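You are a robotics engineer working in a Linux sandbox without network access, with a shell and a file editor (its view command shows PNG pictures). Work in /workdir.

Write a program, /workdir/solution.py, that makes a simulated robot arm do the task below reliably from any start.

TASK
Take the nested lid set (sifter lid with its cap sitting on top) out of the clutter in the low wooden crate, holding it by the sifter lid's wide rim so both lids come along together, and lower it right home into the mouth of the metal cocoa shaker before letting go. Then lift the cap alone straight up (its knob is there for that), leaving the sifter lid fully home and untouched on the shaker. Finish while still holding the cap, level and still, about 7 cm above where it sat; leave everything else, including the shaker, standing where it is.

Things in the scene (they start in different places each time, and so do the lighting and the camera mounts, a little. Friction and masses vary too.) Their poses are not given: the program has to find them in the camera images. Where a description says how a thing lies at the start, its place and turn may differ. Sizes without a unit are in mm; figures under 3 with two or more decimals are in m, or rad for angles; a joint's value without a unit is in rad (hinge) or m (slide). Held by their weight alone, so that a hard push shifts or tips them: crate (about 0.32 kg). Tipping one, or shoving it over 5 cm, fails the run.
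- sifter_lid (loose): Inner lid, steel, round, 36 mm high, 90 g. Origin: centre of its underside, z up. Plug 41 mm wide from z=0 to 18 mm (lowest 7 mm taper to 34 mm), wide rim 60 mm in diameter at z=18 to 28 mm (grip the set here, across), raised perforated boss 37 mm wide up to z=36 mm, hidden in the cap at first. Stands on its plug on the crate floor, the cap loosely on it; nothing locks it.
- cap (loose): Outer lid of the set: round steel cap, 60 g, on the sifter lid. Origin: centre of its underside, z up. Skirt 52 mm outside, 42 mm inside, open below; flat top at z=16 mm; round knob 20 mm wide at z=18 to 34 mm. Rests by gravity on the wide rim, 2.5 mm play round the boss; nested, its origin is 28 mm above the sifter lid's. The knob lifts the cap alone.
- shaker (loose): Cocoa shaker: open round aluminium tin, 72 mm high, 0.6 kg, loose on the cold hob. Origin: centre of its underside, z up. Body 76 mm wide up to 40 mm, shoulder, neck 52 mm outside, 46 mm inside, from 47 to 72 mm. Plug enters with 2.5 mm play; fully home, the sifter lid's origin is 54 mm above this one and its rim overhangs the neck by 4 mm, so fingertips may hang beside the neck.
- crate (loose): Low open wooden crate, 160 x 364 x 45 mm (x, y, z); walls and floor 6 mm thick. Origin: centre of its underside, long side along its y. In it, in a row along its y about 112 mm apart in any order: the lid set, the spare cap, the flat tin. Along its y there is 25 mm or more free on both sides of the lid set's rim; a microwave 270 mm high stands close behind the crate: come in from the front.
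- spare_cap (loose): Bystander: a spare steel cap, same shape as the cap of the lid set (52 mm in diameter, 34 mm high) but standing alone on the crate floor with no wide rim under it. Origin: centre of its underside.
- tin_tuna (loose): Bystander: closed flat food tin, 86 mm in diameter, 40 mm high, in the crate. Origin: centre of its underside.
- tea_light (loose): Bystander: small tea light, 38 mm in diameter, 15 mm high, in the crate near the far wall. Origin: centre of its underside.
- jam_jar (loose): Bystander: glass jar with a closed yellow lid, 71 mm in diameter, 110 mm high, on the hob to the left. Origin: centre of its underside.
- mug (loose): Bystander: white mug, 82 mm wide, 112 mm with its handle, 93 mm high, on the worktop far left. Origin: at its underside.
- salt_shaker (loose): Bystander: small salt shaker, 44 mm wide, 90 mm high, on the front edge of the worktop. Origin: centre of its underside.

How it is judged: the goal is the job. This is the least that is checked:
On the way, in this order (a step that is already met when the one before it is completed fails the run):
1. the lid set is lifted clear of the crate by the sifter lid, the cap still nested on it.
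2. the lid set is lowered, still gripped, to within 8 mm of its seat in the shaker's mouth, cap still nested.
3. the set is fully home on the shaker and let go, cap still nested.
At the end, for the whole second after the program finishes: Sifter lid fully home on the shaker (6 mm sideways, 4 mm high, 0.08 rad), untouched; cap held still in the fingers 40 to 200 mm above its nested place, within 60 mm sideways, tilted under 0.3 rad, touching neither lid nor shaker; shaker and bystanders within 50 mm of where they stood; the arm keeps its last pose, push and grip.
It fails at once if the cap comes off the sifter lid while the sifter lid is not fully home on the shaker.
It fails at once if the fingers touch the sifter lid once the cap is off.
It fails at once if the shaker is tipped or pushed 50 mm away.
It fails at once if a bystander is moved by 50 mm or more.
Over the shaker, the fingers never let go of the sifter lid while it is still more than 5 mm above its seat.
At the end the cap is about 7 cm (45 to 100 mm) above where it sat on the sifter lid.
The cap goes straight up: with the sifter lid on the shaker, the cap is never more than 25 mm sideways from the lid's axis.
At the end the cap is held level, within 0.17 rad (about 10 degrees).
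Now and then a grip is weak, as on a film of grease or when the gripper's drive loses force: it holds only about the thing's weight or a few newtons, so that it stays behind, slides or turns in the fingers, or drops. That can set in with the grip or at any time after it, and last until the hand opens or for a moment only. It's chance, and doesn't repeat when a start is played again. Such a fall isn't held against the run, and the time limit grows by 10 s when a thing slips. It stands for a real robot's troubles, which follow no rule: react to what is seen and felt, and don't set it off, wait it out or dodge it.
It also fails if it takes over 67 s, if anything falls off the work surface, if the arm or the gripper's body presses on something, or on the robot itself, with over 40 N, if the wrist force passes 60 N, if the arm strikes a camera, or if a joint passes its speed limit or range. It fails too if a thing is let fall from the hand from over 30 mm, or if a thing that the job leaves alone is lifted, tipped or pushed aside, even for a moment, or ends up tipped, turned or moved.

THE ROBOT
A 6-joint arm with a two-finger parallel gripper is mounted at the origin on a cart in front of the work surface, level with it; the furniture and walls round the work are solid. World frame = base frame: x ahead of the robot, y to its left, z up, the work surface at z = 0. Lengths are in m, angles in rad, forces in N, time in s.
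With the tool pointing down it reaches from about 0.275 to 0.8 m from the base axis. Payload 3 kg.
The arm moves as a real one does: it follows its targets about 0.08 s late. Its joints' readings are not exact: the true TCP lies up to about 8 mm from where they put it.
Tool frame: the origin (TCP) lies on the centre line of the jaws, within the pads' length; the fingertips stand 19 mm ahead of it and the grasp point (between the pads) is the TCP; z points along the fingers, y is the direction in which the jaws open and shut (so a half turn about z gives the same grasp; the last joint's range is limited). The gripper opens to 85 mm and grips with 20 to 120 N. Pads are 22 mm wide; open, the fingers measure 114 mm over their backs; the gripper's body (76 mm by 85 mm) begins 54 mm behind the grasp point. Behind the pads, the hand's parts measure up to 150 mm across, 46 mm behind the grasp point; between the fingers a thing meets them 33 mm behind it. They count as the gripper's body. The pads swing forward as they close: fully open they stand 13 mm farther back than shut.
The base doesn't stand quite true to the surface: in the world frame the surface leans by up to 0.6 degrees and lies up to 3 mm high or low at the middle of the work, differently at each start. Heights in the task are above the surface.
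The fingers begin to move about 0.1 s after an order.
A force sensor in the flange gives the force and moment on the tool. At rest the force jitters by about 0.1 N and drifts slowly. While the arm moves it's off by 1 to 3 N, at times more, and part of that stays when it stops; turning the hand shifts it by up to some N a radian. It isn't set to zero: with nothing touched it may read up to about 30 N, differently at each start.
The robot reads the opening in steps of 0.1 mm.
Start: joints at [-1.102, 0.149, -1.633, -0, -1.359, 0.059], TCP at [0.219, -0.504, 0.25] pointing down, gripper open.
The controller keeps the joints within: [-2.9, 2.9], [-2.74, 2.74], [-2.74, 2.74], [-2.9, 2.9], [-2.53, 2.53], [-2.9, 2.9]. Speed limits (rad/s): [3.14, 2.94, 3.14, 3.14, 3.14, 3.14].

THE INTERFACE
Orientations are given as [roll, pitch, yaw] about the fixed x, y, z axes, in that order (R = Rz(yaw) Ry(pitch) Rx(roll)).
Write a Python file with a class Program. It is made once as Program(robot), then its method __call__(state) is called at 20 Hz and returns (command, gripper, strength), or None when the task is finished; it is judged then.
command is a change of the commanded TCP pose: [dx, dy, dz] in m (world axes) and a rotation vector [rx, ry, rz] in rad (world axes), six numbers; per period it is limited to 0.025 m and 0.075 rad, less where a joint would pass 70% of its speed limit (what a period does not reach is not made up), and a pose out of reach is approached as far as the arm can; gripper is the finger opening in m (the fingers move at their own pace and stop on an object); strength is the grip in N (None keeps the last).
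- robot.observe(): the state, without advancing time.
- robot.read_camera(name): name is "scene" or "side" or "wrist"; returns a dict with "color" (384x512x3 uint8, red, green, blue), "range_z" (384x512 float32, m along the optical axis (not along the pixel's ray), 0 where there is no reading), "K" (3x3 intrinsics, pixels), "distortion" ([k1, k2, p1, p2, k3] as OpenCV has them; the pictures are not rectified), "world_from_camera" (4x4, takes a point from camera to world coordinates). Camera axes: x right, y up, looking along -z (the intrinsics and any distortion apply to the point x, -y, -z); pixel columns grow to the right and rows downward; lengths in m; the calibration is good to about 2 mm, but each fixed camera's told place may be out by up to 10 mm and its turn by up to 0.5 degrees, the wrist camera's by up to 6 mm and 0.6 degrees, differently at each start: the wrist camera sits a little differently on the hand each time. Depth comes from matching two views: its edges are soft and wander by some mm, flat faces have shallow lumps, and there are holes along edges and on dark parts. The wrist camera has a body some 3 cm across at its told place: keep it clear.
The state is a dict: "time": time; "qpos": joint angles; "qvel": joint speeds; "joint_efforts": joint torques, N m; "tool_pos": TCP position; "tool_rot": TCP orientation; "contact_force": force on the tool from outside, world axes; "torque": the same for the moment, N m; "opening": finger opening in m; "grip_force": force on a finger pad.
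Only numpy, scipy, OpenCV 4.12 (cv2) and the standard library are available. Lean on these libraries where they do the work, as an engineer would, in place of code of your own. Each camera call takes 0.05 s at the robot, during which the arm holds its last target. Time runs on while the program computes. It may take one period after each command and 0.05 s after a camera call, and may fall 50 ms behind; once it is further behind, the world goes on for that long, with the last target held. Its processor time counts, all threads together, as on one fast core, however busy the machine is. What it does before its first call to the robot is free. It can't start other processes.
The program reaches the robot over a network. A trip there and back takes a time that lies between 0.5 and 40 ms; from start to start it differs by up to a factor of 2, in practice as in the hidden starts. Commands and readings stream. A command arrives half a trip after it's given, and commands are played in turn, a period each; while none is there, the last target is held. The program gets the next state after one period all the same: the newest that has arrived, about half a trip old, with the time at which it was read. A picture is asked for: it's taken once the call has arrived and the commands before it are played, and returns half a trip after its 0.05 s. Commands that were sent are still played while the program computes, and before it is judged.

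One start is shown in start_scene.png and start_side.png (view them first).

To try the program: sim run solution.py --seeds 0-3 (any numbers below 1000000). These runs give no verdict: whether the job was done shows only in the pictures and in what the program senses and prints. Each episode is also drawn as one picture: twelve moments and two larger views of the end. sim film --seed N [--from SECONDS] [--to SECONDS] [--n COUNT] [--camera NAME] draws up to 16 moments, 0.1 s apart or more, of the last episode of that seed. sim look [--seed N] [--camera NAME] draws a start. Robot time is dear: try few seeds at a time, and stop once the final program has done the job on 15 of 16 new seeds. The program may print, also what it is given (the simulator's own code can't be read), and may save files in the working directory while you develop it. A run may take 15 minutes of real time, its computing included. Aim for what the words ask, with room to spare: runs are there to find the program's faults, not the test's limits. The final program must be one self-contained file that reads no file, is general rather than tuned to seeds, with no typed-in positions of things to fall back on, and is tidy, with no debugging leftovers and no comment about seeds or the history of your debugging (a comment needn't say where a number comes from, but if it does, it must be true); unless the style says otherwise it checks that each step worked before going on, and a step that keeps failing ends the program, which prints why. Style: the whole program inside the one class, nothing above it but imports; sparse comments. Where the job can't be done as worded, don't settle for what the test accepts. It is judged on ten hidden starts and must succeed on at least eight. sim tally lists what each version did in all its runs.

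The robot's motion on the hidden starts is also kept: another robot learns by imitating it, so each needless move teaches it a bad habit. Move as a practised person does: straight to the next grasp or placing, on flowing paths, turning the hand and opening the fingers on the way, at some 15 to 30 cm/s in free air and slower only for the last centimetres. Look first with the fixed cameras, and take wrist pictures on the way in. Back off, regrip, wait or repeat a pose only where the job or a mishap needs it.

```bash
cd /workdir; ls -la; sim --help; nproc; python3 -c "import numpy, scipy, cv2; print(numpy.__version__, scipy.__version__, cv2.__version__)"
```

View /workdir/start_scene.png

View /workdir/start_side.png

```text
total 652
drwxr-xr-x  3 agent agent   4096 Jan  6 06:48 .
drwxr-xr-x 23 root  root    4096 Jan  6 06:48 ..
drwxr-xr-x  2 agent agent   4096 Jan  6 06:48 pics
-rw-r--r--  1 agent agent 362445 Jan  1  1970 start_scene.png
-rw-r--r--  1 agent agent 289208 Jan  1  1970 start_side.png
usage: sim [-h] {run,look,film,tally} ...

positional arguments:
  {run,look,film,tally}

options:
  -h, --help            show this help message and exit
4
2.3.5 1.16.1 4.12.0
```

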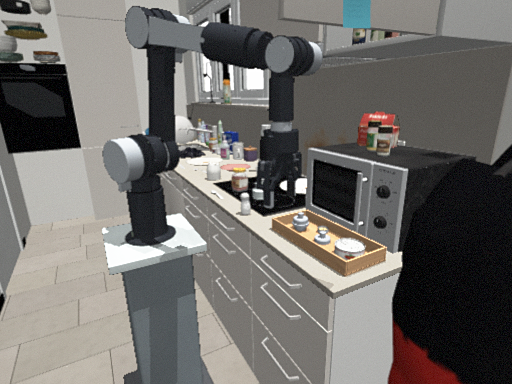

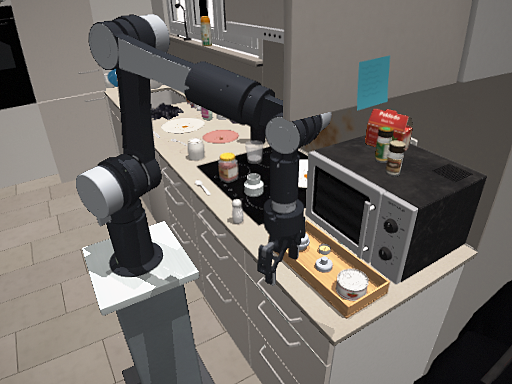

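```bash
cd /workdir; sim run -h; sim look -h; sim film -h; ls pics; python3 -c "import matplotlib; print(matplotlib.__version__)"
cat > probe.py <<'E'
import numpy as np, pickle, time
class Program:
    def __init__(s, robot):
        s.r=robot
    def __call__(s, st):
        d={n:s.r.read_camera(n) for n in ("scene","side","wrist")}
        d['st']=st
        print(st)
        for n in ("scene","side","wrist"):
            print(n,d[n]['K'],d[n]['distortion'],d[n]['world_from_camera'], d[n].keys())
        pickle.dump(d,open('/workdir/data/start_%d.pkl'%(time.time()*1000),'wb'))
        return None
E
mkdir -p data; sim run probe.py --seeds 0-3; ls data pics
```

```text
usage: sim run [-h] [--seeds SEEDS] [--film] program

positional arguments:
  program

options:
  -h, --help     show this help message and exit
  --seeds SEEDS
  --film
usage: sim look [-h] [--seed SEED] [--camera CAMERA]

options:
  -h, --help       show this help message and exit
  --seed SEED
  --camera CAMERA
usage: sim film [-h] [--seed SEED] [--from START] [--to STOP] [--n N]
                [--camera CAMERA]

options:
  -h, --help       show this help message and exit
  --seed SEED
  --from START
  --to STOP
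  --n N
  --camera CAMERA
seed 0: ran (1.47 s)
  peaks (forces smoothed over 0.04 s; joint_speed as a share of its limit): {'wrist_N': 0.01, 'joint_speed': 0.0}
  printed:
    {'time': 0.0, 'qpos': array([-1.10210487e+00,  1.49605745e-01, -1.63352825e+00,  8.28613841e-05,
           -1.35949822e+00,  5.88795030e-02]), 'qvel': array([ 8.65212389e-04, -4.96810705e-04, -1.13592106e-03, -7.15301573e-04,
           -1.68554968e-03,  5.14934038e-05]), 'joint_efforts': array([-5.69100822e-02, -2.54197583e+01,  2.01299292e+01, -7.21452078e-01,
           -1.76186756e-02,  1.09556756e-02]), 'tool_pos': array([ 0.21906727, -0.50424866,  0.24975783]), 'tool_rot': array([-3.14157297e+00,  1.04253161e-03, -1.16100178e+00]), 'contact_force': array([  4.29882692,   7.95334619, -13.30214314]), 'torque': array([ 0.24879839, -0.02228577,  0.06782329]), 'grip_force': 0.0, 'opening': 0.08536200000000001}
    scene [[313.36423279   0.         256.20537797]
     [  0.         313.36423279 192.26798138]
     [  0.           0.           1.        ]] [0.01029858 0.         0.         0.         0.        ] [[ 0.87524431  0.1628935  -0.4554263  -0.15574845]
     [-0.48230652  0.22298945 -0.84714587 -1.09176626]
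     [-0.0364393   0.96111467  0.27373485  0.43646941]
     [ 0.          0.          0.          1.        ]] dict_keys(['color', 'range_z', 'K', 'distortion', 'world_from_camera'])
    side [[369.51128457   0.         256.7160081 ]
     [  0.         369.51128457 190.01391342]
     [  0.           0.           1.        ]] [-0.10000993  0.          0.          0.          0.        ] [[ 0.86075217  0.27036803 -0.43128509 -0.13787182]
     [-0.50830207  0.411422   -0.7565454  -0.9939865 ]
     [-0.02710552  0.8704212   0.49156101  0.74727169]
     [ 0.          0.          0.          1.        ]] dict_keys(['color', 'range_z', 'K', 'distortion', 'world_from_camera'])
    wrist [[391.23395158   0.         265.15225965]
     [  0.         391.23395158 189.78011944]
     [  0.           0.           1.        ]] [-0.10321509  0.          0.          0.          0.        ] [[-9.16709351e-01  3.84993998e-01  1.06881183e-01  2.64364564e-01]
     [-3.99554435e-01 -8.83615174e-01 -2.44091125e-01 -5.58295564e-01]
     [ 4.68217429e-04 -2.66465467e-01  9.63844352e-01  3.73311412e-01]
     [ 0.00000000e+00  0.00000000e+00  0.00000000e+00  1.00000000e+00]] dict_keys(['color', 'range_z', 'K', 'distortion', 'world_from_camera'])
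seed 1: ran (1.47 s)
  peaks (forces smoothed over 0.04 s; joint_speed as a share of its limit): {'wrist_N': 0.02, 'joint_speed': 0.0}
  printed:
    {'time': 0.0, 'qpos': array([-1.10210601e+00,  1.49615281e-01, -1.63354105e+00,  7.08793774e-05,
           -1.35949480e+00,  5.89047603e-02]), 'qvel': array([ 3.81735953e-06,  3.53322723e-04, -1.70467567e-03, -2.66500718e-04,
            2.08481809e-03,  1.53680450e-03]), 'joint_efforts': array([ 2.10364288e-01, -2.55028679e+01,  2.01311152e+01, -6.95461739e-01,
            1.00937148e-02,  2.53790890e-02]), 'tool_pos': array([ 0.2190616 , -0.5042466 ,  0.24974688]), 'tool_rot': array([-3.14158580e+00,  1.06071925e-03, -1.16102567e+00]), 'contact_force': array([ 1.09901621, -7.80246917, -3.43608174]), 'torque': array([0.02248355, 0.00652075, 0.00343833]), 'grip_force': 0.0, 'opening': 0.08536200000000001}
    scene [[313.36423279   0.         256.20537797]
     [  0.         313.36423279 192.26798138]
     [  0.           0.           1.        ]] [0.01029858 0.         0.         0.         0.        ] [[ 0.87611614  0.14617368 -0.45940588 -0.13426458]
     [-0.48199792  0.24596535 -0.84093938 -1.06952418]
     [-0.00992528  0.95819325  0.28594963  0.44464909]
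     [ 0.          0.          0.          1.        ]] dict_keys(['color', 'range_z', 'K', 'distortion', 'world_from_camera'])
    side [[369.51128457   0.         256.7160081 ]
     [  0.         369.51128457 190.01391342]
     [  0.           0.           1.        ]] [-0.10000993  0.          0.          0.          0.        ] [[ 0.86610141  0.27632216 -0.41655061 -0.11386998]
     [-0.49957784  0.45008862 -0.74016364 -0.98480913]
     [-0.01703892  0.84915623  0.52786682  0.7795471 ]
     [ 0.          0.          0.          1.        ]] dict_keys(['color', 'range_z', 'K', 'distortion', 'world_from_camera'])
    wrist [[391.23395158   0.         265.15225965]
     [  0.         391.23395158 189.78011944]
     [  0.           0.           1.        ]] [-0.10321509  0.          0.          0.          0.        ] [[-9.16713378e-01  3.84984482e-01  1.06880923e-01  2.64358179e-01]
     [-3.99545194e-01 -8.83619295e-01 -2.44091334e-01 -5.58298927e-01]
     [ 4.70670150e-04 -2.66465551e-01  9.63844328e-01  3.73314684e-01]
     [ 0.00000000e+00  0.00000000e+00  0.00000000e+00  1.00000000e+00]] dict_keys(['color', 'range_z', 'K', 'distortion', 'world_from_camera'])
seed 2: ran (1.48 s)
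  peaks (forces smoothed over 0.04 s; joint_speed as a share of its limit): {'wrist_N': 0.02, 'joint_speed': 0.0}
  printed:
    {'time': 0.0, 'qpos': array([-1.10208008e+00,  1.49614405e-01, -1.63353524e+00,  8.26381741e-05,
           -1.35950602e+00,  5.89123847e-02]), 'qvel': array([-0.00066338, -0.00065754,  0.00089175,  0.0003681 ,  0.00110361,
           -0.00139072]), 'joint_efforts': array([-1.24418767e-01, -2.54699292e+01,  2.01309955e+01, -7.27112206e-01,
           -1.43292135e-02, -1.96428477e-02]), 'tool_pos': array([ 0.21907725, -0.50423838,  0.24974964]), 'tool_rot': array([-3.14157460e+00,  1.06592657e-03, -1.16100983e+00]), 'contact_force': array([ -0.32417474,  -2.79209062, -11.47417068]), 'torque': array([ 0.07966628, -0.16773908,  0.03958308]), 'grip_force': 0.0, 'opening': 0.08536200000000001}
    scene [[313.36423279   0.         256.20537797]
     [  0.         313.36423279 192.26798138]
     [  0.           0.           1.        ]] [0.01029858 0.         0.         0.         0.        ] [[ 0.87861101  0.1316771  -0.45902487 -0.16254621]
     [-0.47753548  0.24548376 -0.84362171 -1.08944696]
     [ 0.00159749  0.96041598  0.27856523  0.43498788]
     [ 0.          0.          0.          1.        ]] dict_keys(['color', 'range_z', 'K', 'distortion', 'world_from_camera'])
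    side [[369.51128457   0.         256.7160081 ]
     [  0.         369.51128457 190.01391342]
     [  0.           0.           1.        ]] [-0.10000993  0.          0.          0.          0.        ] [[ 0.86909459  0.25175128 -0.42578855 -0.11546777]
     [-0.49433554  0.41156048 -0.76566987 -0.99313288]
     [-0.01752063  0.87592195  0.48213459  0.76084937]
     [ 0.          0.          0.          1.        ]] dict_keys(['color', 'range_z', 'K', 'distortion', 'world_from_camera'])
    wrist [[391.23395158   0.         265.15225965]
     [  0.         391.23395158 189.78011944]
     [  0.           0.           1.        ]] [-0.10321509  0.          0.          0.          0.        ] [[-9.16708283e-01  3.84996530e-01  1.06881226e-01  2.64366648e-01]
     [-3.99556887e-01 -8.83614049e-01 -2.44091183e-01 -5.58290254e-01]
     [ 4.67494404e-04 -2.66465540e-01  9.63844333e-01  3.73317999e-01]
     [ 0.00000000e+00  0.00000000e+00  0.00000000e+00  1.00000000e+00]] dict_keys(['color', 'range_z', 'K', 'distortion', 'world_from_camera'])
seed 3: ran (1.48 s)
  peaks (forces smoothed over 0.04 s; joint_speed as a share of its limit): {'wrist_N': 0.02, 'joint_speed': 0.0}
  printed:
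    {'time': 0.0, 'qpos': array([-1.10208469e+00,  1.49616633e-01, -1.63354327e+00,  8.29518347e-05,
           -1.35948021e+00,  5.88998969e-02]), 'qvel': array([-0.000876  ,  0.00060363,  0.00040714,  0.00076927, -0.00024852,
           -0.00099261]), 'joint_efforts': array([-2.53437073e-01, -3.51560715e+01,  2.00744044e+01, -7.07218709e-01,
           -1.77924798e-02, -3.96528272e-03]), 'tool_pos': array([ 0.219077  , -0.50424328,  0.24974444]), 'tool_rot': array([-3.14157337e+00,  1.05041143e-03, -1.16100202e+00]), 'contact_force': array([3.82100491, 0.13783392, 0.65606285]), 'torque': array([-0.00898773, -0.04938873,  0.03486026]), 'grip_force': 0.0, 'opening': 0.08536200000000001}
    scene [[313.36423279   0.         256.20537797]
     [  0.         313.36423279 192.26798138]
     [  0.           0.           1.        ]] [0.01029858 0.         0.         0.         0.        ] [[ 0.8870053   0.09880487 -0.45106452 -0.15531011]
     [-0.4605009   0.26134625 -0.84831424 -1.07509108]
     [ 0.03406644  0.96017485  0.27731524  0.43741491]
     [ 0.          0.          0.          1.        ]] dict_keys(['color', 'range_z', 'K', 'distortion', 'world_from_camera'])
    side [[369.51128457   0.         256.7160081 ]
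     [  0.         369.51128457 190.01391342]
     [  0.           0.           1.        ]] [-0.10000993  0.          0.          0.          0.        ] [[ 0.87259192  0.21579163 -0.4381978  -0.14603023]
     [-0.48708501  0.45144409 -0.74762719 -0.99068519]
     [ 0.03649012  0.86581303  0.49903534  0.75571829]
     [ 0.          0.          0.          1.        ]] dict_keys(['color', 'range_z', 'K', 'distortion', 'world_from_camera'])
    wrist [[391.23395158   0.         265.15225965]
     [  0.         391.23395158 189.78011944]
     [  0.           0.           1.        ]] [-0.10321509  0.          0.          0.          0.        ] [[-9.16706636e-01  3.85000511e-01  1.06881010e-01  2.64369645e-01]
     [-3.99560666e-01 -8.83612510e-01 -2.44090568e-01 -5.58292965e-01]
     [ 4.66403816e-04 -2.66464891e-01  9.63844512e-01  3.73312601e-01]
     [ 0.00000000e+00  0.00000000e+00  0.00000000e+00  1.00000000e+00]] dict_keys(['color', 'range_z', 'K', 'distortion', 'world_from_camera'])
4 run
data:
start_1799218149154.pkl
start_1799218149465.pkl
start_1799218149471.pkl
start_1799218149515.pkl

pics:
Traceback (most recent call last):
  File "<string>", line 1, in <module>
    import matplotlib; print(matplotlib.__version__)
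    ^^^^^^^^^^^^^^^^^
ModuleNotFoundError: No module named 'matplotlib'
```

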